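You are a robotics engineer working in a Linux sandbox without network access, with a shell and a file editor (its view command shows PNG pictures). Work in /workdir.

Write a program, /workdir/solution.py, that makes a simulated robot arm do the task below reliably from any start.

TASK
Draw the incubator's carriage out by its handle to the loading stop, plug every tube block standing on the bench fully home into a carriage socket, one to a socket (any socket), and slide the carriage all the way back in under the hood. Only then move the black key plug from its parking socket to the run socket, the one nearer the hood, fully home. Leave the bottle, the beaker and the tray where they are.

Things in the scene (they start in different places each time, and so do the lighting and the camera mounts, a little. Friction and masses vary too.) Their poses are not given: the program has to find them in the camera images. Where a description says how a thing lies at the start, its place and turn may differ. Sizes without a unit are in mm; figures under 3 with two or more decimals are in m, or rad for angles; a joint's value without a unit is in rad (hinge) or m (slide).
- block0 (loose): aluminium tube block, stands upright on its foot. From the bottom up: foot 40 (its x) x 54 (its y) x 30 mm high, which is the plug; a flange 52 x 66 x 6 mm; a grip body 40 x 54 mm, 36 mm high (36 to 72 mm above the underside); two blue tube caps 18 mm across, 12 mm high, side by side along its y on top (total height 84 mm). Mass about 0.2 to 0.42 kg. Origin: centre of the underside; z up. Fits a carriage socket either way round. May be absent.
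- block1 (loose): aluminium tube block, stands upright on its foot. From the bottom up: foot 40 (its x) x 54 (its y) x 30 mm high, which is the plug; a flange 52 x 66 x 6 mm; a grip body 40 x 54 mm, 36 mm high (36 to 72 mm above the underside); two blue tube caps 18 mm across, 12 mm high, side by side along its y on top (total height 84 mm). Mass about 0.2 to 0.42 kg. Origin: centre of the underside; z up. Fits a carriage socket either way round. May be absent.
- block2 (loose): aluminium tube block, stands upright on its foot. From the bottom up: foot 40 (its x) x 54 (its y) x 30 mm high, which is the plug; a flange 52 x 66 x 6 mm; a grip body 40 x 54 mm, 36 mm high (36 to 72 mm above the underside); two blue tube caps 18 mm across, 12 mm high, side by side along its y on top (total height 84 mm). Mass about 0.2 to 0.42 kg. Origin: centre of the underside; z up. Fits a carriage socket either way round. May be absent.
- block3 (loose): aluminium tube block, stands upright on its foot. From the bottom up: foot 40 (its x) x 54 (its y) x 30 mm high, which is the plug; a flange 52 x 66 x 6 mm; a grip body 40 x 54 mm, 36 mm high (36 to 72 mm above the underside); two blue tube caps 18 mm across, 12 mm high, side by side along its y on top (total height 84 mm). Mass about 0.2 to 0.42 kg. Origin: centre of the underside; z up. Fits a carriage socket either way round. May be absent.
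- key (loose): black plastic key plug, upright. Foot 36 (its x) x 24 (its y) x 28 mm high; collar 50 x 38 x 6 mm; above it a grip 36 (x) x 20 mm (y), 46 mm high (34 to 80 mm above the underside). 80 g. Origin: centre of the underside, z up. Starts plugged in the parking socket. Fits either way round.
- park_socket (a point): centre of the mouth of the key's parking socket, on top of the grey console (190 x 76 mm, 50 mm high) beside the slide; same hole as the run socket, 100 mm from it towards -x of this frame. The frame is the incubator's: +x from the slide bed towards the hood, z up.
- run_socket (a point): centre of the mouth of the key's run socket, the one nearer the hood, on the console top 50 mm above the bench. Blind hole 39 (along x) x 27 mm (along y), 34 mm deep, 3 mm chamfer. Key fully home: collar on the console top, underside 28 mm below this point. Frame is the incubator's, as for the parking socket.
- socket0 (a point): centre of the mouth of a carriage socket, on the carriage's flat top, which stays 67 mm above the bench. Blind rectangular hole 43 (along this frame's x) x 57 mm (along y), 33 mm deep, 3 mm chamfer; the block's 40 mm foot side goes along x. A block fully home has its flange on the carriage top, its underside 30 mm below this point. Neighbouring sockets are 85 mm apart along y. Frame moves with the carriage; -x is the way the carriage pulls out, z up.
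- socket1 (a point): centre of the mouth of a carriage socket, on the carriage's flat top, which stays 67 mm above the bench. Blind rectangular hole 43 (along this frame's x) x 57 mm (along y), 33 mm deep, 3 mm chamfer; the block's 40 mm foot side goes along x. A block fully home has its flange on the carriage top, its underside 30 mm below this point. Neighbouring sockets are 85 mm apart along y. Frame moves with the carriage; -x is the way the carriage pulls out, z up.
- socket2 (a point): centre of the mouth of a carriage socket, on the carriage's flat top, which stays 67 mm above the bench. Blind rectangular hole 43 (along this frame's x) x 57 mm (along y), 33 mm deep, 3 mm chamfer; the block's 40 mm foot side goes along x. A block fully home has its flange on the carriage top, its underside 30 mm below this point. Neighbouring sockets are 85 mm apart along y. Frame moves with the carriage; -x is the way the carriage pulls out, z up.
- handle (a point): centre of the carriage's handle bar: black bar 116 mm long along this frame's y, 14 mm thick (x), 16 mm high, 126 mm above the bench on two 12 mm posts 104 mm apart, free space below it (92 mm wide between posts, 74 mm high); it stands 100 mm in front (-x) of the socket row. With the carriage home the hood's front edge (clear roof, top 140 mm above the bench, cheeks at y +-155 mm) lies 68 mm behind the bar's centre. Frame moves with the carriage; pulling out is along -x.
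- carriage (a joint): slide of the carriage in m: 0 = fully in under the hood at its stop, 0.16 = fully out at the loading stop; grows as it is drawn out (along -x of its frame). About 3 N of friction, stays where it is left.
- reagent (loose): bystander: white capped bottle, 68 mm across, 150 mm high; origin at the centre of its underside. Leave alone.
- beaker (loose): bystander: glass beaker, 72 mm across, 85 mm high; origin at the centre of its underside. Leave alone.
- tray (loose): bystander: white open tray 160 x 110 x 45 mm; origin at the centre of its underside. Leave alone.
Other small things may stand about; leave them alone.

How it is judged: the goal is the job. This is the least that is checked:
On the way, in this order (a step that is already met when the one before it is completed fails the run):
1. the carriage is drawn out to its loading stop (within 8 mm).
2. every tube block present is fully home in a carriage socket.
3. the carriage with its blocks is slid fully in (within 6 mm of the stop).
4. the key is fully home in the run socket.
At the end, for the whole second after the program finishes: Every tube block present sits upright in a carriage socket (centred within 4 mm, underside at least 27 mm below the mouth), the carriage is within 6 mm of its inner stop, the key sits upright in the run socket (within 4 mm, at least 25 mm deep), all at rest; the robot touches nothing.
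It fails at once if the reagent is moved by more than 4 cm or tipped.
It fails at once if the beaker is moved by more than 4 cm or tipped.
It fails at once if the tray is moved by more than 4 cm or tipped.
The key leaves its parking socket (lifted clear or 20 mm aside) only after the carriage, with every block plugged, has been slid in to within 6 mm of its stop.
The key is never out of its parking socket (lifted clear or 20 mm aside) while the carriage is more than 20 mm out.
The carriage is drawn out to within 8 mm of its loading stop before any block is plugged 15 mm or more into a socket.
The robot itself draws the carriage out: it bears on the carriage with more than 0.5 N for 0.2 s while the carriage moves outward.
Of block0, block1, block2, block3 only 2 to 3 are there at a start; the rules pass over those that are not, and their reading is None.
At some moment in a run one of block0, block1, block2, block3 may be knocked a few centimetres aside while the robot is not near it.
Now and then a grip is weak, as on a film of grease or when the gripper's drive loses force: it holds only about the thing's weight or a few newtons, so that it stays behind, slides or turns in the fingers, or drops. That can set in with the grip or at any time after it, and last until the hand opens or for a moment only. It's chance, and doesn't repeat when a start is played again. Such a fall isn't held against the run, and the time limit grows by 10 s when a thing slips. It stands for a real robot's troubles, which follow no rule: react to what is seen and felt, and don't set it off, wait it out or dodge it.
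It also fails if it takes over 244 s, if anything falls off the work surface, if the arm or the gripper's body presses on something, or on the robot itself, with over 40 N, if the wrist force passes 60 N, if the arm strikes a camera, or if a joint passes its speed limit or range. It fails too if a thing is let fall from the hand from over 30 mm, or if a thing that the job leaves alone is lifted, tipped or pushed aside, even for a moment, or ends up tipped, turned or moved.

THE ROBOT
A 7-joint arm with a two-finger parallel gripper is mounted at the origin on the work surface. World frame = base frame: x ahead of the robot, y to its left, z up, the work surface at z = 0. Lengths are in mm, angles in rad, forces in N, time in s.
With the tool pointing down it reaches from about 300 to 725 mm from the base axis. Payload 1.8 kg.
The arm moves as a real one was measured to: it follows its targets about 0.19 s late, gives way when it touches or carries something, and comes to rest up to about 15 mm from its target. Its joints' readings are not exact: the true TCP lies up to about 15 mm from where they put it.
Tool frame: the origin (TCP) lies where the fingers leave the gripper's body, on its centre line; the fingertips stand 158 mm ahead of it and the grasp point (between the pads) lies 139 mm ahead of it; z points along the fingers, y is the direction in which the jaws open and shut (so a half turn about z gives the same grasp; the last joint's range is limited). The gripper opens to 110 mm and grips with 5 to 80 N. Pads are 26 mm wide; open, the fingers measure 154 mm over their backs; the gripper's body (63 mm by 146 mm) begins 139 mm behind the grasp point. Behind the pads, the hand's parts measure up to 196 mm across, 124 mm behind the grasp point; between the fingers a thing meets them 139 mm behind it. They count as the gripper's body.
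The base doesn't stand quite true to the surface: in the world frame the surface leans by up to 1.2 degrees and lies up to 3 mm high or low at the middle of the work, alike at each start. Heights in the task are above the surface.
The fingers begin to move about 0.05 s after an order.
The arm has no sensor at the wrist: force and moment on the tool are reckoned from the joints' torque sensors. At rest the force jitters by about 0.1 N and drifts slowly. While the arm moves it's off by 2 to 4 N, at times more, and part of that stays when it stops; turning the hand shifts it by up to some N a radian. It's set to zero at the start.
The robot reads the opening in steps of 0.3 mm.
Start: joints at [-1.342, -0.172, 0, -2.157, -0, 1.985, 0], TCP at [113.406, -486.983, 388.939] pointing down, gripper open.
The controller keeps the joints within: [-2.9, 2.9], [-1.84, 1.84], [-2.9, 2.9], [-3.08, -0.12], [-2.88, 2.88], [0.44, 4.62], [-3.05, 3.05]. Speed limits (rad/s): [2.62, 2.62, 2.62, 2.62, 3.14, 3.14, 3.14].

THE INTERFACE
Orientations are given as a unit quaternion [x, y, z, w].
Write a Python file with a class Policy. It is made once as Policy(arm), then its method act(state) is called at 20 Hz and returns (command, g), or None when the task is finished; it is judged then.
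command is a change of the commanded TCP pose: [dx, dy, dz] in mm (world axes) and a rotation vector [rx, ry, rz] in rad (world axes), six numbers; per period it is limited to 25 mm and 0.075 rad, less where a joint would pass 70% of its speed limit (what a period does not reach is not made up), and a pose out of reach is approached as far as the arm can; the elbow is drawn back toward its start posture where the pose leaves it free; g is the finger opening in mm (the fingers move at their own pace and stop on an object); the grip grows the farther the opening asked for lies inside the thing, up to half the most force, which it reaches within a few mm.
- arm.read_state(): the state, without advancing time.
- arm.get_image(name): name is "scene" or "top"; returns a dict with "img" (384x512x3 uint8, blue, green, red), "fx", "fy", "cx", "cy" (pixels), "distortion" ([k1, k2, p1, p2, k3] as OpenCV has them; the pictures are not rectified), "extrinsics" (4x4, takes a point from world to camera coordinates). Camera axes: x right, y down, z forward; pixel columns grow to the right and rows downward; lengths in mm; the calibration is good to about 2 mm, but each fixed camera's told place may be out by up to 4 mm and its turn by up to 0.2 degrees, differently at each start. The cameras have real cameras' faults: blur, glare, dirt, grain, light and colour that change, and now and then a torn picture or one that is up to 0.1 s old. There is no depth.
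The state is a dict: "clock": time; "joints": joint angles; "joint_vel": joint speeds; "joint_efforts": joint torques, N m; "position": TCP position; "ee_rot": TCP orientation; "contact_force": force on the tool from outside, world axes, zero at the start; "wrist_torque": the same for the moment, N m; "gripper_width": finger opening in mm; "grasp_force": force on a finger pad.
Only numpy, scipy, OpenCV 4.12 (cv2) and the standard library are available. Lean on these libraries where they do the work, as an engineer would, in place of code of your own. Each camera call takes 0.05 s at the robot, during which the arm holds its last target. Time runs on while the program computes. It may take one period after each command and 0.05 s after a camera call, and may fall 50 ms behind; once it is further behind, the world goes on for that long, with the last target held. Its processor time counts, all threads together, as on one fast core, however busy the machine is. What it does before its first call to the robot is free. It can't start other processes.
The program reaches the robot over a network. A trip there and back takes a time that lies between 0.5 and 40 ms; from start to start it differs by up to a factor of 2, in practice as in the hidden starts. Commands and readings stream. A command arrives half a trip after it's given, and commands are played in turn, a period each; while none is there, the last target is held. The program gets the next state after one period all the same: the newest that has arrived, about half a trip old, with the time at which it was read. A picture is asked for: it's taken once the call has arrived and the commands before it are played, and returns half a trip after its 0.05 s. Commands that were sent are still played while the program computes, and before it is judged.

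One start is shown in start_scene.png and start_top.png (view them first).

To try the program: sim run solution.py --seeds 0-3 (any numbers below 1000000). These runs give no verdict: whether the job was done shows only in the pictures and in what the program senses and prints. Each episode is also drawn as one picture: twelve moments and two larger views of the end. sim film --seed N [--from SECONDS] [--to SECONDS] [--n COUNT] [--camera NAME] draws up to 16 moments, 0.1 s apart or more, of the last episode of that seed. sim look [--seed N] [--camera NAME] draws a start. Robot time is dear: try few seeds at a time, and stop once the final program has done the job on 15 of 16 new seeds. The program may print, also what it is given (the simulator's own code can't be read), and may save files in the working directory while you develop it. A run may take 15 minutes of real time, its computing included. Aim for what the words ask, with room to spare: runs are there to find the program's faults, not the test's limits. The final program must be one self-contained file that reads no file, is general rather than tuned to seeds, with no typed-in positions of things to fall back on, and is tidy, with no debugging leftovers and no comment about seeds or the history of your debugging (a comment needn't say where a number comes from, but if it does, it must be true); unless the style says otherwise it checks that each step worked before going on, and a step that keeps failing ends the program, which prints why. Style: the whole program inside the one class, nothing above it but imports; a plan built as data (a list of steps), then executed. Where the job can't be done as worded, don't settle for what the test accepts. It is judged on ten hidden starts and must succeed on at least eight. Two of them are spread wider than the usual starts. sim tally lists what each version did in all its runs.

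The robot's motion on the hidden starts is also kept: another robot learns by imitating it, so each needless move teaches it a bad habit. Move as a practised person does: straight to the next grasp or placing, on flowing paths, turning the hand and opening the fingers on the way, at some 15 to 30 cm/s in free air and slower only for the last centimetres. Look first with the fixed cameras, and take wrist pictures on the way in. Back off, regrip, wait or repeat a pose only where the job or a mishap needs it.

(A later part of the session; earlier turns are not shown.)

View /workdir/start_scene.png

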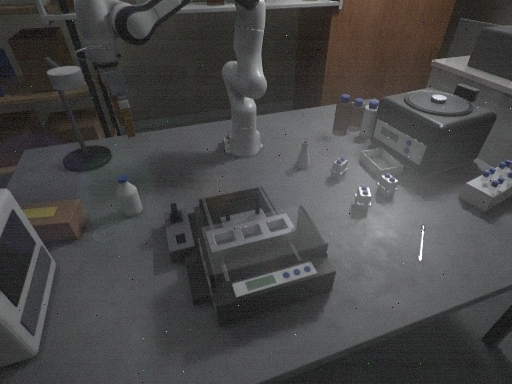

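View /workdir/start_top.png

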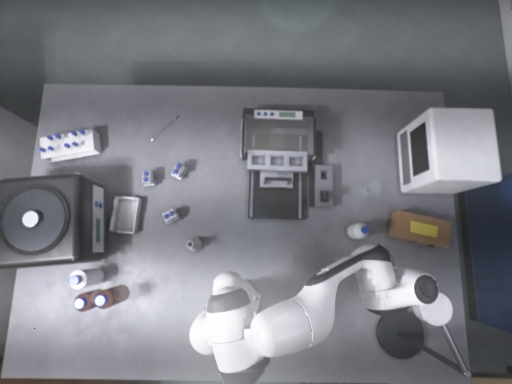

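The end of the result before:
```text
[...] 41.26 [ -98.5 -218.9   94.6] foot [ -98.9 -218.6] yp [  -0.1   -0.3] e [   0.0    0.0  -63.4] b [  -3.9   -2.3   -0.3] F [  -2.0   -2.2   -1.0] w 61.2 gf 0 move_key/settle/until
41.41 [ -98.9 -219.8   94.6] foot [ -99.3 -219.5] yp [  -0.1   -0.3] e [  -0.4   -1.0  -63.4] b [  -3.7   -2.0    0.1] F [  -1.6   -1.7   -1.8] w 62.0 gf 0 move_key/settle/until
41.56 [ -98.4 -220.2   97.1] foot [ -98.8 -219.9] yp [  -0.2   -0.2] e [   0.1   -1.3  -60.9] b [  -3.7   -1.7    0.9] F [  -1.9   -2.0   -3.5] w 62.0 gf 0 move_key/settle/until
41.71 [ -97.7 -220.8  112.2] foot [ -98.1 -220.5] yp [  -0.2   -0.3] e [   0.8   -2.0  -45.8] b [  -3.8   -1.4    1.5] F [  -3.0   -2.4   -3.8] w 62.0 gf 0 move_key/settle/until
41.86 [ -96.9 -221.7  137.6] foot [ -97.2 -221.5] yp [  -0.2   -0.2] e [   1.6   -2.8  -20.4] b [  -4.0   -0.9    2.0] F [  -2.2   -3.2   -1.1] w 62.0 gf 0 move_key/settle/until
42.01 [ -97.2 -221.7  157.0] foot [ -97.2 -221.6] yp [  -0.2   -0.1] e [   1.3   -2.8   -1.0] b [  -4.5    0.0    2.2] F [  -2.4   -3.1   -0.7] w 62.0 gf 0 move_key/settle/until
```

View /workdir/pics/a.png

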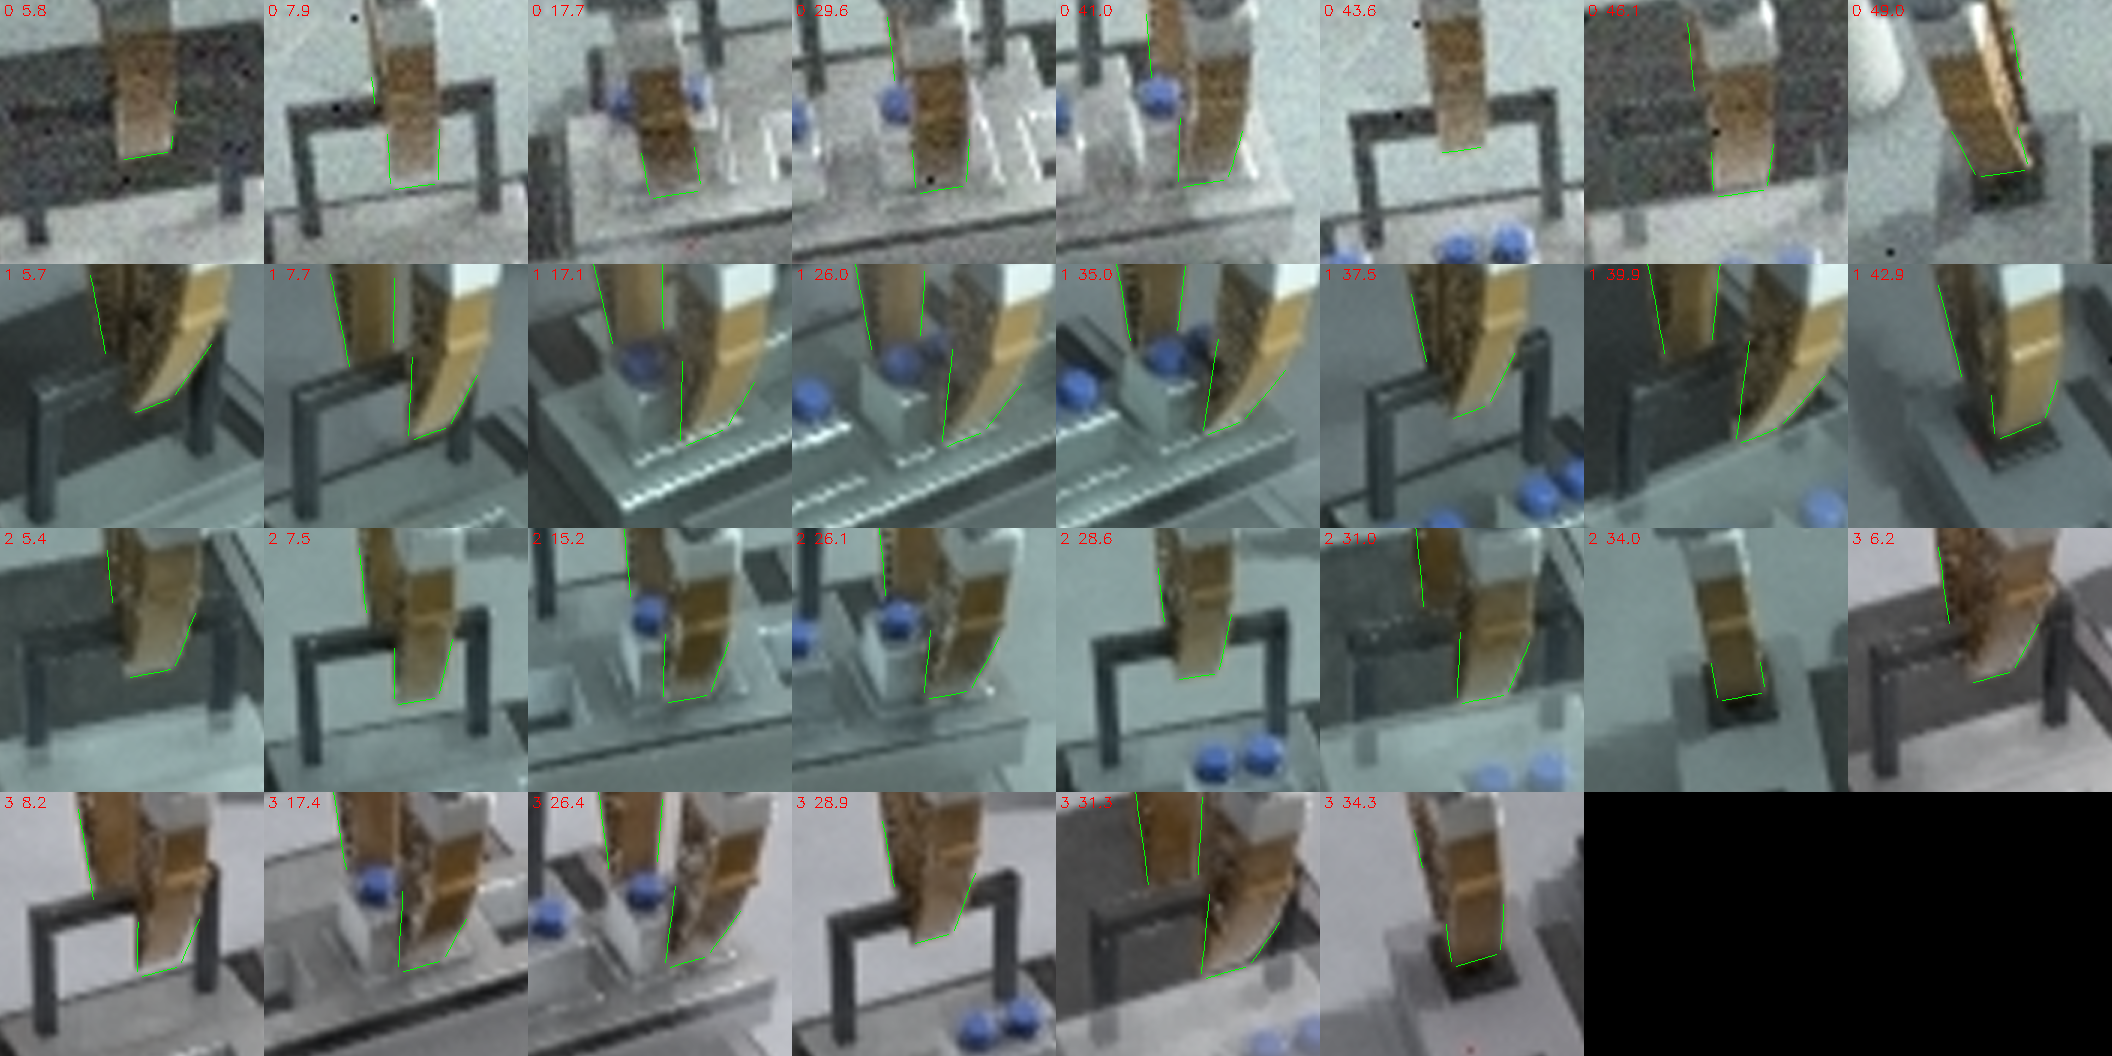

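```bash
cd /workdir; cp solution.py old1.py; mkdir -p keep; cp runs/s[0-3].pkl runs/s6.pkl keep/; cat > p8.py <<'E'
from ed import *
between("    DT = 0.05","    # ------------------------------------------------------------------ the plan",'''    DT = 0.05
    TRIES = 5
    DOWN = np.array([0, 0, -1.0])

    # The arm: modified Denavit-Hartenberg rows (a, d, alpha in quarter turns), and how it gives way.
    LINKS = ((0, 333, 0), (0, 0, -1), (0, 316, 1), (82.5, 0, 1), (-82.5, 384, -1), (0, 0, 1), (88, 0, 1))
    HAND_SPRINGS = (400, 400, 400, 15, 15, 15)                  # N/m and N m/rad, at the flange
    JOINT_SPRINGS = (40, 30, 50, 25, 35, 25, 10)                # N m/rad
    JOINT_FRICTION = (0.28, 0.7, 0.2, 0.62, 0.28, 0.42, 0.32)   # N m, the part that is compensated

    # The hand.  A finger's section is (half width, thickness, distance back from the tip).
    GRASP = 139.0           # from the TCP to the grasp point
    TIP = 19.0              # from the grasp point to the fingertips
    WEDGE = ((13, 1.9, 0), (12, 34.2, 68))
    ROOT = ((13, 36, 70), (16, 43, 150))
    SQUEEZE = 2.2           # by how much the pads give in a firm grip
    SPEED = 210.0           # mean speed of a stroke in free air
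    TURN = 0.9              # mean turning speed
    CRUISE = 178.0          # height of the empty hand, clear of the hood

    # The bench's lean against the base, as measured with the cameras.
    LEAN = (-0.0133, 0.0114, 0.0)
    BENCH_ORIGIN = (0.0, 0.0, 5.1)

    # The incubator's own dimensions, local.
    STROKE = 160.0
    SOCKETS = (-85.0, 0.0, 85.0)
    DECK = 67.0
    HANDLE = (-100.0, 0.0, 123.0)
    PANEL = (165.0, 0.0, 95.0)
    CONSOLE = (-149.0, -215.0, 50.0)

    # The plugs: how high above the underside they are held, and boxes (half x, half y, bottom, top).
    GRIP_HEIGHT = 64.0
    BLOCK = ((20, 27, 0, 30), (26, 33, 30, 36), (20, 27, 36, 72))
    KEY = ((18, 12, 0, 28), (25, 19, 28, 34), (18, 10, 34, 80))
    CAP_Y, CAP_Z = 13.0, 78.0

    def __init__(self, arm):
        cv2.setNumThreads(1)
        self.arm = arm
        self.lean = Rotation.from_rotvec(self.LEAN)
        self.camera_fix = {"scene": np.zeros(6), "top": np.zeros(6)}
        self.job = None

        # What is known of the scene.  A plug's pose is the x, y, z of its underside and its yaw.
        self.incubator = None       # x, y, yaw
        self.travel = 0.0           # how far the carriage is out
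        self.blocks = []            # the blocks still to be plugged
        self.filled = []            # local y of each socket that holds a block
        self.key = None
        self.lost = None            # where a plug was last known, after a mishap

        # Kalman estimate of the arm's error: seven joint offsets and a shift against the cameras.
        self.error = np.zeros(10)
        self.error_cov = np.diag([0.007] * 7 + [2.5] * 3) ** 2

        self.strokes = []
        self.bias = np.zeros(4)
        self.sliding = np.zeros(7)
        self.servo = np.eye(3)      # projects on the directions in which the position is servoed
        self.opening = 110.0
        self.holding = None         # width of the plug in the hand
        self.held = None            # its underside in the tool's axes, from the grasp point

''')
rep("self.EPS","0.002");rep("self.SHARE * np.multiply(self.JOINT_FRICTION, self.sliding)","self.JOINT_FRICTION * self.sliding");rep("self.GAIN","0.18")
rep(" + np.r_[np.zeros(6)]","")
rep('''        try:
            next(self.job)
''','''        try:
            if self.holding and self.width < self.holding - 6:
                self.job.throw(self.note_drop())
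            else:
                next(self.job)
''')
between("    def survey(","    def obstacles(",'''    def survey(self):
        yield
        self.first_views = views = self.look("scene", "top", frames=3)
        self.find_incubator(views)
        self.key = np.r_[self.key_socket(-1) - (0, 0, self.KEY[0][3]), self.incubator[2]]
        self.blocks = self.find_blocks(views)[:len(self.SOCKETS)]
        self.block_count = len(self.blocks)
        if self.block_count < 2:
            raise RuntimeError("fewer than two blocks are in sight")

    def slide_carriage(self, target):
        along = self.axis(0)
        way = -along if target else along
        handle, stop = (self.from_local(np.subtract(self.HANDLE, (out, 0, 0))) for out in (self.travel, target))
        yield from self.approach(handle, self.incubator[2] + np.pi / 2, 58)
        yield from self.descend(handle)
        yield from self.grip(14)
        self.calibrate(self.look("scene")[0], (58, 7, 11))

        self.servo = np.outer(along, along)
        rest = self.force
        self.stroke(self.goal[:3] + way * (way @ (stop - self.goal[:3]) - 10), speed=130)
        yield from self.until(lambda: self.remaining() < 8)
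        self.servo = np.zeros((3, 3))
        yield from self.press(way, rest, 15)
        yield from self.relax(way)
        short = way @ (stop - self.position)
        if abs(short) < 3 * np.sqrt(self.doubt(along[None])[0, 0]) + 3 and abs(self.width + self.SQUEEZE - 14) < 2:
            self.update_error(along[None], [along @ (stop - self.position)], 1.0)
        yield from self.release(58)
        view = self.look("scene")[0]
        self.calibrate(view, (58, 7, 11))
        self.travel = self.find_travel([view])
        self.note('travel', self.travel, short)
        if abs(self.travel - target) > 4:
            raise RuntimeError(f"the carriage stands {abs(self.travel - target):.0f} mm from its stop")

    def plug_block(self, count):
        """Plugs a block into the farthest free socket, so that this many are home."""
        if self.lost is not None:
            yield from self.recover_blocks()
        if len(self.filled) >= count:
            return
        free = [y for y in self.SOCKETS if y not in self.filled]
        socket_y = free[len(self.filled) - self.block_count]
        socket = self.from_local((-self.travel, socket_y, self.DECK))
        if not self.holding:
            yield from self.pick_block(socket)

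        yaw = self.incubator[2] + (np.pi / 2 if self.holding == 40 else np.pi * (self.yaw > np.pi / 2))
        height = max(self.highest(self.position, socket, 60) + 20, self.DECK + 32) + self.held[2]
        yield from self.carry(socket, yaw, height, 22)
        view = self.look("scene")[0]
        self.travel = self.find_travel([view], near=self.travel)
        swing = self.find_held_block(view)
        self.note('held', self.held, self.last, 'travel %.1f' % self.travel)
        yield from self.insert(self.from_local((-self.travel, socket_y, self.DECK)), self.BLOCK[0][3], swing)
        self.filled.append(socket_y)

    def move_key(self):
        socket = self.key_socket(1)
        if self.lost is not None:
            yield from self.recover_key()
        if not self.holding and not self.key_is_home():
            if self.key[2] < socket[2] - 20 or True:
                yaw = self.hand_yaw(self.key[3] + np.pi / 2, self.key)
            grasp = self.key[:3] + (0, 0, self.GRIP_HEIGHT)
            yield from self.approach(grasp, yaw, 62)
            yield from self.take(self.key, 36, 10)
        if self.holding:
            yield from self.carry(socket, self.incubator[2] + np.pi / 2, socket[2] + 15 + self.held[2], 15, speed=110)
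            self.find_held_key(self.look("scene")[0])
            self.note('key', self.held, self.last)
            yield from self.insert(socket, self.KEY[0][3])
            self.key = np.r_[socket - (0, 0, self.KEY[0][3]), self.incubator[2]]
        self.stroke(z=max(self.CRUISE, self.goal[2]))
        yield from self.until(lambda: not self.strokes)
        view = self.look("scene")[0]
        self.note('final', self.key_match(view, self.key), self.find_travel([view]))

    # ------------------------------------------------------------------ taking and plugging

    def pick_block(self, socket):
        def rank(i):
            return self.choose_grasp(i)[3] < 8, np.hypot(*(self.blocks[i][:2] - socket[:2]))

        index = min(range(len(self.blocks)), key=rank)
        yaw, width, opening, _ = self.choose_grasp(index)
        yield from self.approach(self.blocks[index], yaw, opening)

        # A last look from above it, in case it has been knocked aside.
        others = self.blocks[:index] + self.blocks[index + 1:]
        for seen in self.find_blocks(self.look("scene"), near=self.blocks[index]):
            if all(np.hypot(*(seen - other)[:2]) > 25 for other in others):
                change = seen - self.blocks[index]
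                self.note('relook', change)
                if np.hypot(*change[:2]) > 7 or abs(np.sin(change[3])) > 0.2:
                    self.blocks[index] = seen
                    yaw, width, opening, _ = self.choose_grasp(index)
                    yield from self.approach(seen, yaw, opening)
                break
        yield from self.take(self.blocks.pop(index), width, 47 - width / 2)
        self.bias[2] += 5       # the arm sags under the block

    def take(self, plug, width, half_breadth):
        """Comes down on a plug from above it and grips it."""
        self.lost = plug
        yield from self.descend(plug[:3] + (0, 0, self.GRIP_HEIGHT))
        yield from self.grip(width)
        self.calibrate(self.look("scene")[0], (half_breadth, width / 2, 12))
        self.held = self.rotation.inv().apply(plug[:3] - self.position) * (1, 0, 1)
        self.holding, self.source, self.lost = width, plug, None

    def carry(self, socket, yaw, height, hover, speed=SPEED):
        """Lifts the held plug and brings it to hover over a socket."""
        rim = socket - self.orientation(yaw, self.goal[4]).apply(self.held)
        self.stroke(z=height, speed=speed)
        yield from self.until(lambda: self.ref[2] > height - (10 if hover < 20 else 35))
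        self.stroke(rim[:2], yaw=yaw, speed=speed)
        yield from self.until(lambda: self.remaining(2) < 25)
        self.stroke(z=rim[2] + hover)
        yield from self.settle(5.0, 16)

    def insert(self, socket, depth, swing=0.0):
        """Lowers the held plug into a socket, presses it home and lets go."""
        pitch = self.goal[4] if abs(swing + self.goal[4]) < 0.04 else swing
        turn = self.orientation(self.goal[3], pitch) * self.orientation(self.goal[3], self.goal[4]).inv()
        rim = socket - (turn * self.rotation).apply(self.held)
        self.stroke(rim[:2], pitch=pitch)

        def height():
            return self.position[2] - rim[2]

        # A steady descent keeps the joints sliding one way, so that the servo holds the line well.
        rest, waits = self.force, 20
        while height() > -6 and self.force[2] - rest[2] < 3.5 and self.goal[2] > self.position[2] - 30:
            astray = np.hypot(*(rim - self.position)[:2]) > 1.5 and 4 < height() < 14 and waits > 0
            waits -= astray
            self.goal[2] -= (10 if astray else 35) * self.DT
            if height() > 8:
                rest = rest + 0.3 * (self.force - rest)
            if height() < 4 and self.servo.any():
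                self.note('entry', self.loc(self.position) - self.loc(rim), waits)
                self.servo = np.zeros((3, 3))
            yield
        self.servo = np.zeros((3, 3))
        if height() > -6:
            yield from self.feel_for_hole(rest, min(height(), 3) - 8 + rim[2] if height() < 6 else self.position[2] - 8)
        if height() < -4:
            yield from self.press(self.DOWN, rest, 10, rim[2] - depth)
        short = height() + depth
        self.note('pressed', 'short %.1f' % short, 'at', self.loc(self.position) - self.loc(rim), self.loc(self.position))
        yield from self.relax(self.DOWN)
        if short > 9:
            self.hold_here()
            raise RuntimeError(f"the plug stopped {short:.0f} mm short of home")
        yield from self.release(self.holding + 20)

    def feel_for_hole(self, rest, floor):
        """Spirals over the rim, too lightly to stick on its chamfer, until the hand sinks to the floor."""
        circle = np.zeros(2)
        for time in np.arange(0, 5.5, self.DT):
            if self.position[2] < floor:
                break
            radius, phase = min(25 * time, 5 + 4 * time), 2 * np.pi * time
            step = radius * np.array([np.cos(phase), np.sin(phase)]) - circle
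            self.goal[:3] += np.r_[step, np.clip(6 * (self.force[2] - rest[2] - 3.5), -25, 25) * self.DT]
            circle += step
            yield
        self.note('search %.2f' % time, self.loc(self.position))
        self.stroke(self.position[:2])

    def choose_grasp(self, index):
        """The hand's yaw, the width gripped, the opening and the room around the fingers for a block.

        Across the narrow side is preferred: the jaws then centre the block the way the scene camera
        judges worst.
        """
        block, options = self.blocks[index], []
        for width, turn in ((40, np.pi / 2), (54, 0)):
            yaw, room = self.hand_yaw(block[3] + turn, block), 100
            for box in self.obstacles(skip=index):
                reach = box[5] - (block[2] + self.GRIP_HEIGHT - self.TIP)
                if reach > -4:
                    back = width / 2 + min(2 + 0.48 * max(reach, 0), 43)
                    outline = np.mgrid[-13:14:13, -back:back:9j, :1].reshape(3, -1).T
                    room = min(room, self.gap(outline @ self.spin(yaw).T + block[:3], box))
            options.append((yaw, width, width + 2 * np.clip(room - 5, 7, 15), room))
        return options[0] if options[0][3] >= min(10, options[1][3]) else options[1]

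    @staticmethod
    def hand_yaw(yaw, place):
        """Of a grasp's two yaws, the one that keeps the last joint well within its range."""
        middle = np.pi / 2 + np.arctan2(place[1], place[0]) / 4
        return middle + (yaw - middle + np.pi / 2) % np.pi - np.pi / 2

    # ------------------------------------------------------------------ after a mishap

    def note_drop(self):
        """Brakes the hand when the jaws have closed on nothing, and gives the error to raise."""
        self.lost, self.holding = self.source, None
        self.goal = self.ref.copy()
        self.strokes = []
        self.servo = np.eye(3)
        self.bias[2] = 0
        return RuntimeError("it slipped out of the fingers")

    def stand_aside(self, side):
        """Takes the hand out of both cameras' view of the work, to one side of the incubator."""
        self.stroke(z=self.CRUISE + 60, pitch=0)
        yield from self.until(lambda: self.ref[2] > self.CRUISE)
        bearing = np.arctan2(self.incubator[1], self.incubator[0]) + side * 0.6
        self.stroke(self.spin(bearing)[:2, 0] * 450, yaw=np.pi / 2)
        yield from self.until(lambda: not self.strokes)
        return self.look("scene", "top", frames=3)

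    def recover_blocks(self):
        yield from self.rise()
        seen = self.find_blocks(self.look("scene"), near=self.lost)
        if seen and np.hypot(*(seen[0] - self.lost)[:2]) < 20:
            self.blocks.append(seen[0])
        else:
            views = yield from self.stand_aside(-1)
            self.travel = self.find_travel(views)
            self.blocks = []
            for block in self.find_blocks(views, levels=np.arange(0, 73, 12.0)):
                x, y, z = self.to_local(block[:3])
                socket_y = min(self.SOCKETS, key=lambda s: abs(s - y))
                self.note('found', self.loc(block[:3]), block[3])
                if max(abs(x + self.travel), abs(y - socket_y), abs(z - self.DECK + self.BLOCK[0][3])) < 7:
                    self.filled = sorted({socket_y, *self.filled})
                elif x < 0 or abs(y) > 165:
                    self.blocks.append(block)
            if len(self.blocks) + len(self.filled) < self.block_count:
                raise RuntimeError("a block is nowhere to be seen standing upright")
        self.lost = None

    def recover_key(self):
        raise RuntimeError("key lost")
        yield

    def key_is_home(self):
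        return np.linalg.norm(self.key[:3] - self.key_socket(1) + (0, 0, self.KEY[0][3])) < 6

    # ------------------------------------------------------------------ simple skills

    def rise(self):
        if self.goal[2] < self.CRUISE:
            self.stroke(z=self.CRUISE, pitch=0)
            yield from self.until(lambda: self.ref[2] > self.CRUISE - 28)

    def approach(self, point, yaw, opening):
        """Takes the empty hand up and across until it is nearly over the point."""
        yield from self.rise()
        self.opening = opening
        self.stroke(point[:2], yaw=yaw)
        if self.goal[2] > self.CRUISE:
            yield from self.until(lambda: self.remaining(2) < 200)
            self.stroke(z=self.CRUISE, speed=80)
        yield from self.until(lambda: self.remaining(2) < 15 and abs(self.goal[3] - self.ref[3]) < 0.1)

    def descend(self, point):
        rest = self.force
        self.stroke(point, speed=130)
        yield from self.settle(4.0, 25, abort=lambda: self.force[2] - rest[2] > 9)
        if self.position[2] > point[2] + 7:
            yield from self.relax(self.DOWN)
            self.hold_here()
            raise RuntimeError("the fingers came down on something")

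    def grip(self, width):
        opening, self.opening = self.opening, width - 10
        self.servo = np.zeros((3, 3))
        yield from self.until(lambda: self.state["grasp_force"] > 25, 0.9)
        yield from self.wait(0.1)
        self.hold_here()
        found, force = self.width + self.SQUEEZE, self.state["grasp_force"]
        if abs(found - width) > 4 or force < 20:
            yield from self.release(opening)
            raise RuntimeError(f"the jaws closed on {found:.0f} mm, not {width} mm, with {force:.0f} N")

    def release(self, opening):
        self.holding, self.opening = None, opening
        yield from self.until(lambda: self.width > opening - 2, 1.0)
        self.hold_here()

    def press(self, way, rest, force, floor=-np.inf):
        """Advances along a direction until the hand stands still against the force.

        The arm's springs turn a push downwards partly outwards, so below the floor on which it expects
        to land the push leans towards the base.
        """
        inwards = -np.r_[self.position[:2], 0] / np.hypot(*self.position[:2])
        standing = 0
        for _ in range(100):
            load = way @ (rest - self.force)
            standing = standing + 1 if abs(way @ self.velocity) < 6 and load > 0.7 * force else 0
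            if standing > 2:
                return
            step = np.clip(8 * (force - load), -30, 50) * self.DT
            self.goal[:3] += step * (way + 0.5 * inwards * (self.goal[2] < floor))
            yield

    def relax(self, way):
        """Takes off the load with which the hand is pressing along a direction."""
        self.strokes = []
        self.servo = np.zeros((3, 3))
        self.goal = np.r_[self.position, self.ref[3:]]
        self.bias[:3] -= way * (way @ self.bias[:3])
        yield from self.wait(0.2)

    def hold_here(self):
        """Resumes the servo from where the hand is, without changing the command."""
        shift = self.position - self.goal[:3]
        self.goal[:3] += shift
        self.ref[:3] += shift
        self.bias[:3] -= shift
        self.servo = np.eye(3)

''')
rep("self.plug_block, (y,)) for n, y in enumerate(sockets)]","self.plug_block, (n + 1,)) for n in range(self.block_count)]")
rep("        sockets = self.SOCKETS[-len(self.blocks):]\n","");rep("; the farthest socket is filled first","")
rep("def obstacles(self):","def obstacles(self, skip=None):")
rep("(self.HANDLE[0] - self.travel, 0, 7, 58, 134)]","(self.HANDLE[0] - self.travel, 0, 7, 58, 134), (*self.CONSOLE[:2], 95, 38, 50)]")
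rep("for x, y, z, yaw in self.blocks]","for i, (x, y, z, yaw) in enumerate(self.blocks) if i != skip]")
rep("return max(box[5] for box in self.obstacles() if self.gap(path, box) < radius)","return max(box[5] for box in self.obstacles() if self.gap(path, box) < radius)")
rep("z=None, yaw=None, speed=SPEED","z=None, yaw=None, pitch=None, speed=SPEED")
rep('''        goal[2] = goal[2] if z is None else z
        goal[3] = goal[3] if yaw is None else yaw
''','''        goal[2:] = [old if new is None else new for old, new in zip(goal[2:], (z, yaw, pitch))]
''')
sub('settle','''
    def wait(self, time):
        yield from self.until(lambda: False, time)

    def settle(self, tolerance, speed, abort=lambda: False):
        """Lets the strokes run out and the hand arrive."""
        yield from self.until(lambda: not self.strokes or abort())
        yield from self.until(lambda: abort() or np.linalg.norm(self.goal[:3] - self.position) < tolerance
                              and np.linalg.norm(self.velocity) < speed, 0.9)
''')
rep("self.yaw = np.arctan2(x_axis[1], x_axis[0])","self.yaw = np.pi / 2 + np.arctan2(-x_axis[0], x_axis[1])")
rep('''    def look(self''','''    def to_local(self, point):
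        return (point - (*self.incubator[:2], 0)) @ self.spin(self.incubator[2])

    def key_socket(self, side):
        """The mouth of the parking socket (-1) or of the run socket (+1)."""
        return self.from_local(np.add(self.CONSOLE, (50 * side, 0, 0)))

    def boxes(self, parts, pose):
        """The corners of each of a plug's boxes when it stands at a pose."""
        return np.array([[(i * x, j * y, z) for i in (-1, 1) for j in (-1, 1) for z in heights]
                         for x, y, *heights in parts]) @ self.spin(pose[3]).T + pose[:3]

    def held_pose(self):
        return np.r_[self.hand_points(self.held), self.yaw - (0 if self.holding == 54 else np.pi / 2)]

    def look(self''')
sub('find_travel','''
    def find_travel(self, views, near=None):
        """How far the carriage is out: where its edges are strongest, refined by their offsets."""
        travels = np.arange(-8, self.STROKE + 9, 2.0) if near is None else near + np.arange(-16, 9, 2.0)
        models = [[column[moving] for column in (ends, signs)]
                  for ends, signs, moving in (self.incubator_edges(view["name"]) for view in views)]
        score = 0
        for view, (ends, signs) in zip(views, models):
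            slid = self.from_local(ends - travels[:, None, None, None] * (1, 0, 0))
            strength = self.find_edges(view, slid.reshape(-1, 2, 3), np.tile(signs, len(travels)), 0.75)[2]
            score = score + np.sqrt(strength).reshape(len(travels), -1).sum(1)
        travel, offsets = travels[gaussian_filter1d(score, 1.5).argmax()], []
        for view, (ends, signs) in zip(views, models):
            facing = ends[:, 0, 0] == ends[:, 1, 0]
            here, further = (self.from_local(ends[facing] - (travel + more, 0, 0)) for more in (0, 1))
            edges = self.find_edges(view, here, signs[facing], 1.0)
            miss, next_miss = (self.edge_misses(view, e, edges)[edges[2] > 0] for e in (here, further))
            offsets.extend(miss / (miss - next_miss))
        return travel + (np.median(offsets) if offsets else 0)
''')
rep("        self.agreement = agreement = np.mean((abs(misses(p)) < 2) & (strength > 0))\n        if agreement < 0.5:","        if np.mean((abs(misses(p)) < 2) & (strength > 0)) < 0.5:")
sub('find_blocks','''
    def find_blocks(self, views, near=None, levels=(0.0,)):
        """Upright blocks, found by their pairs of blue caps: the clearest first, or the nearest.

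        levels are the heights at which they may stand; with several, two views settle the height.
        """
        if near is None:
            xs, ys = np.arange(100, 800, 3.0), np.arange(-600, 750, 3.0)
        else:
            xs, ys, levels = *(np.arange(-99, 100, 3.0) + c for c in near[:2]), near[2:3]
        yaws = np.arange(8) * np.pi / 8
        found = []
        for level in levels:
            plane = self.grid(xs, ys, level + self.CAP_Z)
            blue = sum(self.sample(self.blueness(view), self.project(view, plane)) for view in views) / len(views)
            blue = cv2.GaussianBlur(blue, (0, 0), 1.2)
            pairs = np.array([np.minimum(*(cv2.warpAffine(blue, np.c_[np.eye(2), side * cap], blue.shape[::-1])
                                           for side in (-1, 1)))
                              for cap in self.CAP_Y / 3 * np.c_[np.cos(yaws), -np.sin(yaws)]])
            score, turn = pairs.max(0) - 0.5 * pairs.min(0), yaws[pairs.argmax(0)]
            score[np.hypot(plane[..., 0], plane[..., 1]) > 790] = 0
            for _ in range(10 if near is None else 3):
                i, j = np.unravel_index(score.argmax(), score.shape)
                if score[i, j] < 0.025:
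                    break
                cv2.circle(score, (int(j), int(i)), 10, 0, -1)
                found.append(self.fit_caps(views, np.array([xs[i], ys[j], level, turn[i, j]]), len(levels) > 1))
        found.sort(key=lambda f: -f[1] if near is None else np.hypot(*(f[0] - near)[:2]))
        blocks = []
        for block, quality in found:
            if quality > 0.7 and all(np.hypot(*(block - other)[:2]) > 45 for other in blocks):
                blocks.append(block)
        return blocks
''')
rep('''    def fit_caps(self, views, block):
        """Refines a block's x, y and yaw; also gives the share of the blue there that it explains."""
        def caps(p):
            return np.r_[p[:2], block[2] + self.CAP_Z] + np.outer((1, -1), p[3] * self.spin(p[2])[:, 1])
''','''    def fit_caps(self, views, block, free_height):
        """Refines a block's pose; also gives the share of the blue there that the caps explain."""
        def caps(p):
            return p[:3] + (0, 0, self.CAP_Z) + np.outer((1, -1), p[4] * self.spin(p[3])[:, 1])
''')
rep("0.01 * (p[3] - self.CAP_Y)]","0.01 * (p[4] - self.CAP_Y), (0.003 if free_height else 1) * (p[2] - block[2])]")
rep("p = np.r_[block[[0, 1, 3]], self.CAP_Y]","p = np.r_[block, self.CAP_Y]")
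rep("x_scale=(1, 1, 0.08, 1)","x_scale=(1, 1, 1, 0.08, 1)");rep("max_nfev=40","max_nfev=50")
rep("abs(p[3] - self.CAP_Y) > 2.5","abs(p[4] - self.CAP_Y) > 2.5");rep("return np.r_[p[:2], block[2], p[2]], 1","return p[:4], 1")
sub('find_held','''
    def find_held_block(self, view):
        """Measures where the held block is in the hand, and gives the angle by which it has swung."""
        self.sense(self.arm.read_state())
        corner, size = self.project(view, self.position).round() - 16, 32
        (near, far), (root, _) = self.finger_corners(view, self.WEDGE), self.finger_corners(view, self.ROOT)
        hidden = self.paint(view, [(near, 1), (root, 1)], corner, size).ravel()
        body = self.boxes(self.BLOCK, self.held_pose())[2]
        orange = cv2.GaussianBlur(self.paint(view, [(far, 1), (body, 0), (near, 1)], corner, size), (0, 0), 1.3)
        background = np.linalg.qr(np.c_[np.ones(size * size), orange.ravel()])[0]
        blue = np.maximum(self.window(self.blueness(view), corner, size).ravel(), -0.03)
        blue = blue - background @ (background.T @ blue)

        # First by what shows of its caps beside the near finger.
        pixels = np.float32(np.indices((size, size))[::-1].reshape(2, -1).T + corner)
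        radius = 9 * self.scale(view, self.position)
        along_caps = self.CAP_Y * np.eye(3)[0 if self.holding == 40 else 1]
        caps = expected = self.held - (0, 0, self.CAP_Z)
        for spans in (np.s_[-12:12.1:2, :1, -10:30:2.5], np.s_[-2:2.1, :1, -2:2.1]):
            places = caps + np.mgrid[spans].reshape(3, -1).T
            cover = 0
            for side in (-1, 1):
                cap = np.float32(self.project(view, self.hand_points(places + side * along_caps)))
                distance = np.hypot(pixels[:, 0] - cap[:, :1], pixels[:, 1] - cap[:, 1:])
                cover = np.maximum(cover, np.clip(0.5 + (radius - distance) / 2, 0, 1))
            cover = cover * (1 - hidden)
            cover = cover - cover @ background @ background.T
            match = cover @ blue / (np.linalg.norm(cover, axis=1) * np.linalg.norm(blue) + 1e-9)
            caps = places[match.argmax()]
        caps = caps if match.max() > 0.55 else expected

        # Then by the upright edges of its foot and body, which are sharp.
        eye, half_x, half_y = self.rotation.inv().apply(-self.sight(view)), 47 - self.holding / 2, self.holding / 2
        uprights = np.concatenate([np.linspace((x, y, self.CAP_Z - low), (x, y, self.CAP_Z - high), 7)
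                                   for x in (-half_x, half_x) for y in (-half_y, half_y)
                                   if x * eye[0] > 0 or y * eye[1] > 0 for low, high in ((3, 22), (42, 68))])
        sideways, swings = np.mgrid[-6:6.1:0.5, -0.3:0.301:0.015].reshape(2, -1)
        turns = Rotation.from_rotvec(np.outer(swings, (0, 1, 0))).as_matrix()
        points = caps + np.outer(sideways, (1, 0, 0))[:, None] + uprights @ turns.transpose(0, 2, 1)
        slope = cv2.Sobel(cv2.cvtColor(view["img"], cv2.COLOR_BGR2GRAY), -1, 1, 0, ksize=1)
        strength = self.sample(slope, self.project(view, self.hand_points(points))).reshape(len(points), -1, 7)
        score = np.sqrt(abs(strength.mean(2))).mean(1)
        best = (score / score.max() - 0.003 * sideways ** 2 - 0.06 * np.log1p((swings / 0.03) ** 2)).argmax()
        self.last = dict(score=round(float(match.max()),2), was=self.held, caps=caps, side=float(sideways[best]), swing=round(float(swings[best]),3), edge=round(float(score[best]),1))
        self.held = caps + (sideways[best], 0, 0) + turns[best] @ (0, 0, self.CAP_Z)
        return swings[best]

    # ------------------------------------------------------------------ seeing the key

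    def key_holes(self):
        return [self.boxes([(22.5, 16.5, 0, 0)], np.r_[self.key_socket(side), self.incubator[2]])[0] for side in (-1, 1)]

    def find_held_key(self, view):
        """Measures where the held key is in the hand, by its dark foot and collar."""
        self.sense(self.arm.read_state())
        fingers = [*self.finger_corners(view, self.WEDGE), *self.finger_corners(view, self.ROOT)]
        parts = self.boxes(self.KEY, self.held_pose())
        brightness = np.log(view["img"].mean(2) + 10)
        places = np.mgrid[-10:10.1:0.5, :1, -4:30:1.0].reshape(3, -1).T
        shifts = self.rotation.apply(places)
        score = self.match_shapes(view, -brightness, [(part, 1) for part in parts[:2]], fingers[::2] + self.key_holes(),
                                  self.hand_points(self.held), shifts, 0.6)
        best = score.argmax()
        self.last = dict(score=round(float(score[best]),2), shift=places[best])
        if score[best] > 0.55:
            self.held = self.held + places[best]

    def key_match(self, view, pose):
        """How well the key's dark shape fits the picture at a pose."""
        parts = self.boxes(self.KEY, pose)[1 if pose[2] > 10 and pose[2] < 30 else 0:]
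        shifts = np.mgrid[-3:4:1.5, -3:4:1.5, :1].reshape(3, -1).T
        return self.match_shapes(view, -np.log(view["img"].mean(2) + 10), [(part, 1) for part in parts], [],
                                 pose[:3] + (0, 0, 50), shifts, 0.6).max()
''')
sub('finger_corners','''
    def sight(self, view):
        """From the camera to the grasp point."""
        return self.position + view["R"].T @ view["t"]

    def finger_corners(self, view, sections):
        """Corners of a piece of each finger, the one nearer the camera first."""
        near = -1 if self.sight(view) @ self.rotation.apply((0, 1, 0)) > 0 else 1
        return self.hand_points([[(side * half, jaw * (self.width / 2 + 0.3 + y), self.TIP - back)
                                  for half, thick, back in sections for side in (-1, 1) for y in (0, thick)]
                                 for jaw in (near, -near)])
''')
rep('''    def finger_outline(''','''    @staticmethod
    def window(image, corner, size):
        return cv2.getRectSubPix(image, (size, size), (corner + (size - 1) / 2).tolist())

    def match_shapes(self, view, image, shapes, ignore, point, shifts, blur, margin=4):
        """Correlation of painted shapes around a point with an image, for each 3-D shift of them."""
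        centre, size = self.project(view, point), 56
        moves = self.project(view, point + shifts) - centre
        corner, reach = centre.round() - size // 2, int(abs(moves).max()) + 3
        template = cv2.GaussianBlur(self.paint(view, shapes, corner, size), (0, 0), blur)
        mask = cv2.dilate(template, np.ones((2 * margin + 1,) * 2)) > 0.3
        mask &= cv2.dilate(self.paint(view, [(shape, 1) for shape in ignore], corner, size), np.ones((3, 3))) == 0
        match = cv2.matchTemplate(self.window(image, corner - reach, size + 2 * reach), template,
                                  cv2.TM_CCOEFF_NORMED, mask=np.float32(mask))
        return self.sample(np.nan_to_num(match, posinf=0, neginf=0), moves[None] + reach)[0]

    def finger_outline(''')
rep('''                middle = flat[i] + (flat[j] - flat[i]) * (a + b) / 2
                if all(cv2.pointPolygonTest(cover, middle.tolist(), True) < -1.5 for cover in covers):''','''                outside = flat[i] + (flat[j] - flat[i]) * (a + b) / 2 + (flat[j] - flat[i])[::-1] * (1, -1) / length
                if all(cv2.pointPolygonTest(cover, outside.tolist(), True) < -0.5 for cover in covers):''')
sub('calibrate','''
    def calibrate(self, view, between):
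        """Finds the resting fingers in the scene picture and refines the arm's error by them.

        between is the thing between the fingers: its half sizes across and along the jaws, and how
        far its top stands above the grasp point.
        """
        self.sense(self.arm.read_state())
        level = np.cross(self.sight(view), (0, 0, 1))
        across = np.array([level, np.cross(self.sight(view), level)])
        across /= np.linalg.norm(across, axis=1, keepdims=True)
        (near, far), roots = self.finger_corners(view, self.WEDGE), list(self.finger_corners(view, self.ROOT))
        half_x, half_y, top = between
        thing = self.hand_points([(x, y, z) for x in (-half_x, half_x) for y in (-half_y, half_y)
                                  for z in (-top, 5 if half_y < 10 else 30)])

        # Roughly by the orange, which the camera blurs.
        orange = view["img"][..., 2] - view["img"][..., 0]
        around = self.window(orange, self.project(view, self.position).round() - 37, 74)
        orange = np.clip(orange - np.median(around), 0, 0.6 * (np.percentile(around, 97) - np.median(around)))
        shifts = np.mgrid[-24:24.1:0.5, -24:24.1:0.5].reshape(2, -1).T
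        score = self.match_shapes(view, orange, [(far, 1), (thing, 0), (near, 1)], roots, self.position,
                                  shifts @ across, 1.3)
        surprise = (shifts @ np.linalg.inv(self.doubt(across) + 4 * np.eye(2)) * shifts).sum(1)
        best = (score - 0.005 * surprise).argmax()
        rough = shifts[best]

        # Finely by the edges.
        ends = np.array(self.finger_outline(view, near, [far, *roots])
                        + self.finger_outline(view, far, [near, thing, *roots]))
        edges = self.find_edges(view, ends + rough @ across, np.zeros(len(ends)), 1.0)
        fit = least_squares(lambda s: np.r_[self.edge_misses(view, ends + s @ across, edges) / 0.4, (s - rough) / 1.3],
                            rough, loss="soft_l1", xtol=1e-2, max_nfev=6)
        self.last = dict(score=score[best], coarse=rough, shift=fit.x, sd=np.zeros(2), good=0, ends=ends + fit.x @ across, across=across)
        if score[best] > 0.6 and surprise[best] < 16:
            self.update_error(across, fit.x, np.diag([1.0, 2.0]) ** 2)

    def doubt(self, directions):
        """Covariance of the hand's estimated position along some directions."""
        h = directions @ self.jacobian[:3]
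        return h @ self.error_cov @ h.T
''')
save()
E
python3 p8.py; cat > t5.py <<'E'
import pickle,sys,numpy as np,cv2,time,glob
from solution import Policy
np.set_printoptions(suppress=True,linewidth=200,precision=2)
class A:
    def read_state(s):return sh['state']
allq=[]
for f in sorted(glob.glob('keep/*.pkl')):
  d=pickle.load(open(f,'rb'));H=[];C=[];Fn=[];W=[]
  for sh in d['shots']:
    if 'cal' not in sh:continue
    v=sh['views'][0];v['img']=v['img'].astype(np.float32);v['red']=v['img'][...,2].copy();p=Policy(A());p.error=d['error'];p.update_error=lambda *a:0
    w=sh['state']['gripper_width'];b={'slide_carriage':(58,7,11),'plug_block':(27,20,12),'move_key':(10,18,12)}[sh['who']]
    t=time.time();p.calibrate(v,b);l=p.last;H.append(l['across']@p.jacobian[:3]);C.append(l['coarse']);Fn.append(l['shift']);W.append((sh['who'][:5],round(w),round(l['score'],2)))
  H=np.array(H);S=np.diag([1/.007]*7+[1/2.5]*3);R=[]
  for Y in(np.array(C),np.array(Fn)):
    x=np.linalg.lstsq(np.r_[H.reshape(-1,10),S],np.r_[Y.ravel(),np.zeros(10)])[0];R.append(Y-H@x)
  print(f,R[0].std(0),R[1].std(0),np.mean(np.subtract(Fn,C),0),time.time()-t)
  allq+=[(w[0]+str(w[1]//15),*a,*b) for w,a,b in zip(W,*R)]
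for k in sorted({a[0] for a in allq}):
    x=np.array([a[1:] for a in allq if a[0]==k]);print(k,len(x),x.mean(0),x.std(0))
E
python3 t5.py
```

```text
keep/s0.pkl [0.78 1.85] [0.63 2.25] [0.12 0.58] 0.046579837799072266
keep/s1.pkl [0.39 1.96] [0.75 1.37] [ 0.37 -0.93] 0.0322575569152832
keep/s2.pkl [1.1  3.13] [0.9 2.8] [ 0.47 -0.84] 0.037731170654296875
keep/s3.pkl [0.74 2.49] [0.73 2.16] [ 0.35 -0.28] 0.03647661209106445
keep/s6.pkl [0.72 2.54] [0.53 2.09] [ 0.85 -0.15] 0.040247440338134766
move_2 5 [0.04 3.08 0.07 2.5 ] [0.77 2.56 0.61 2.49]
plug_2 12 [0.33 0.45 0.21 0.33] [0.52 1.06 0.68 1.09]
plug_4 12 [-0.37 -2.34 -0.55 -1.53] [0.71 1.66 0.56 1.7 ]
slide0 10 [-0.01  1.38  0.19  0.57] [0.67 2.31 0.64 2.41]
slide3 10 [-0.3  -0.54 -0.12 -0.34] [0.94 1.06 0.75 1.57]
```

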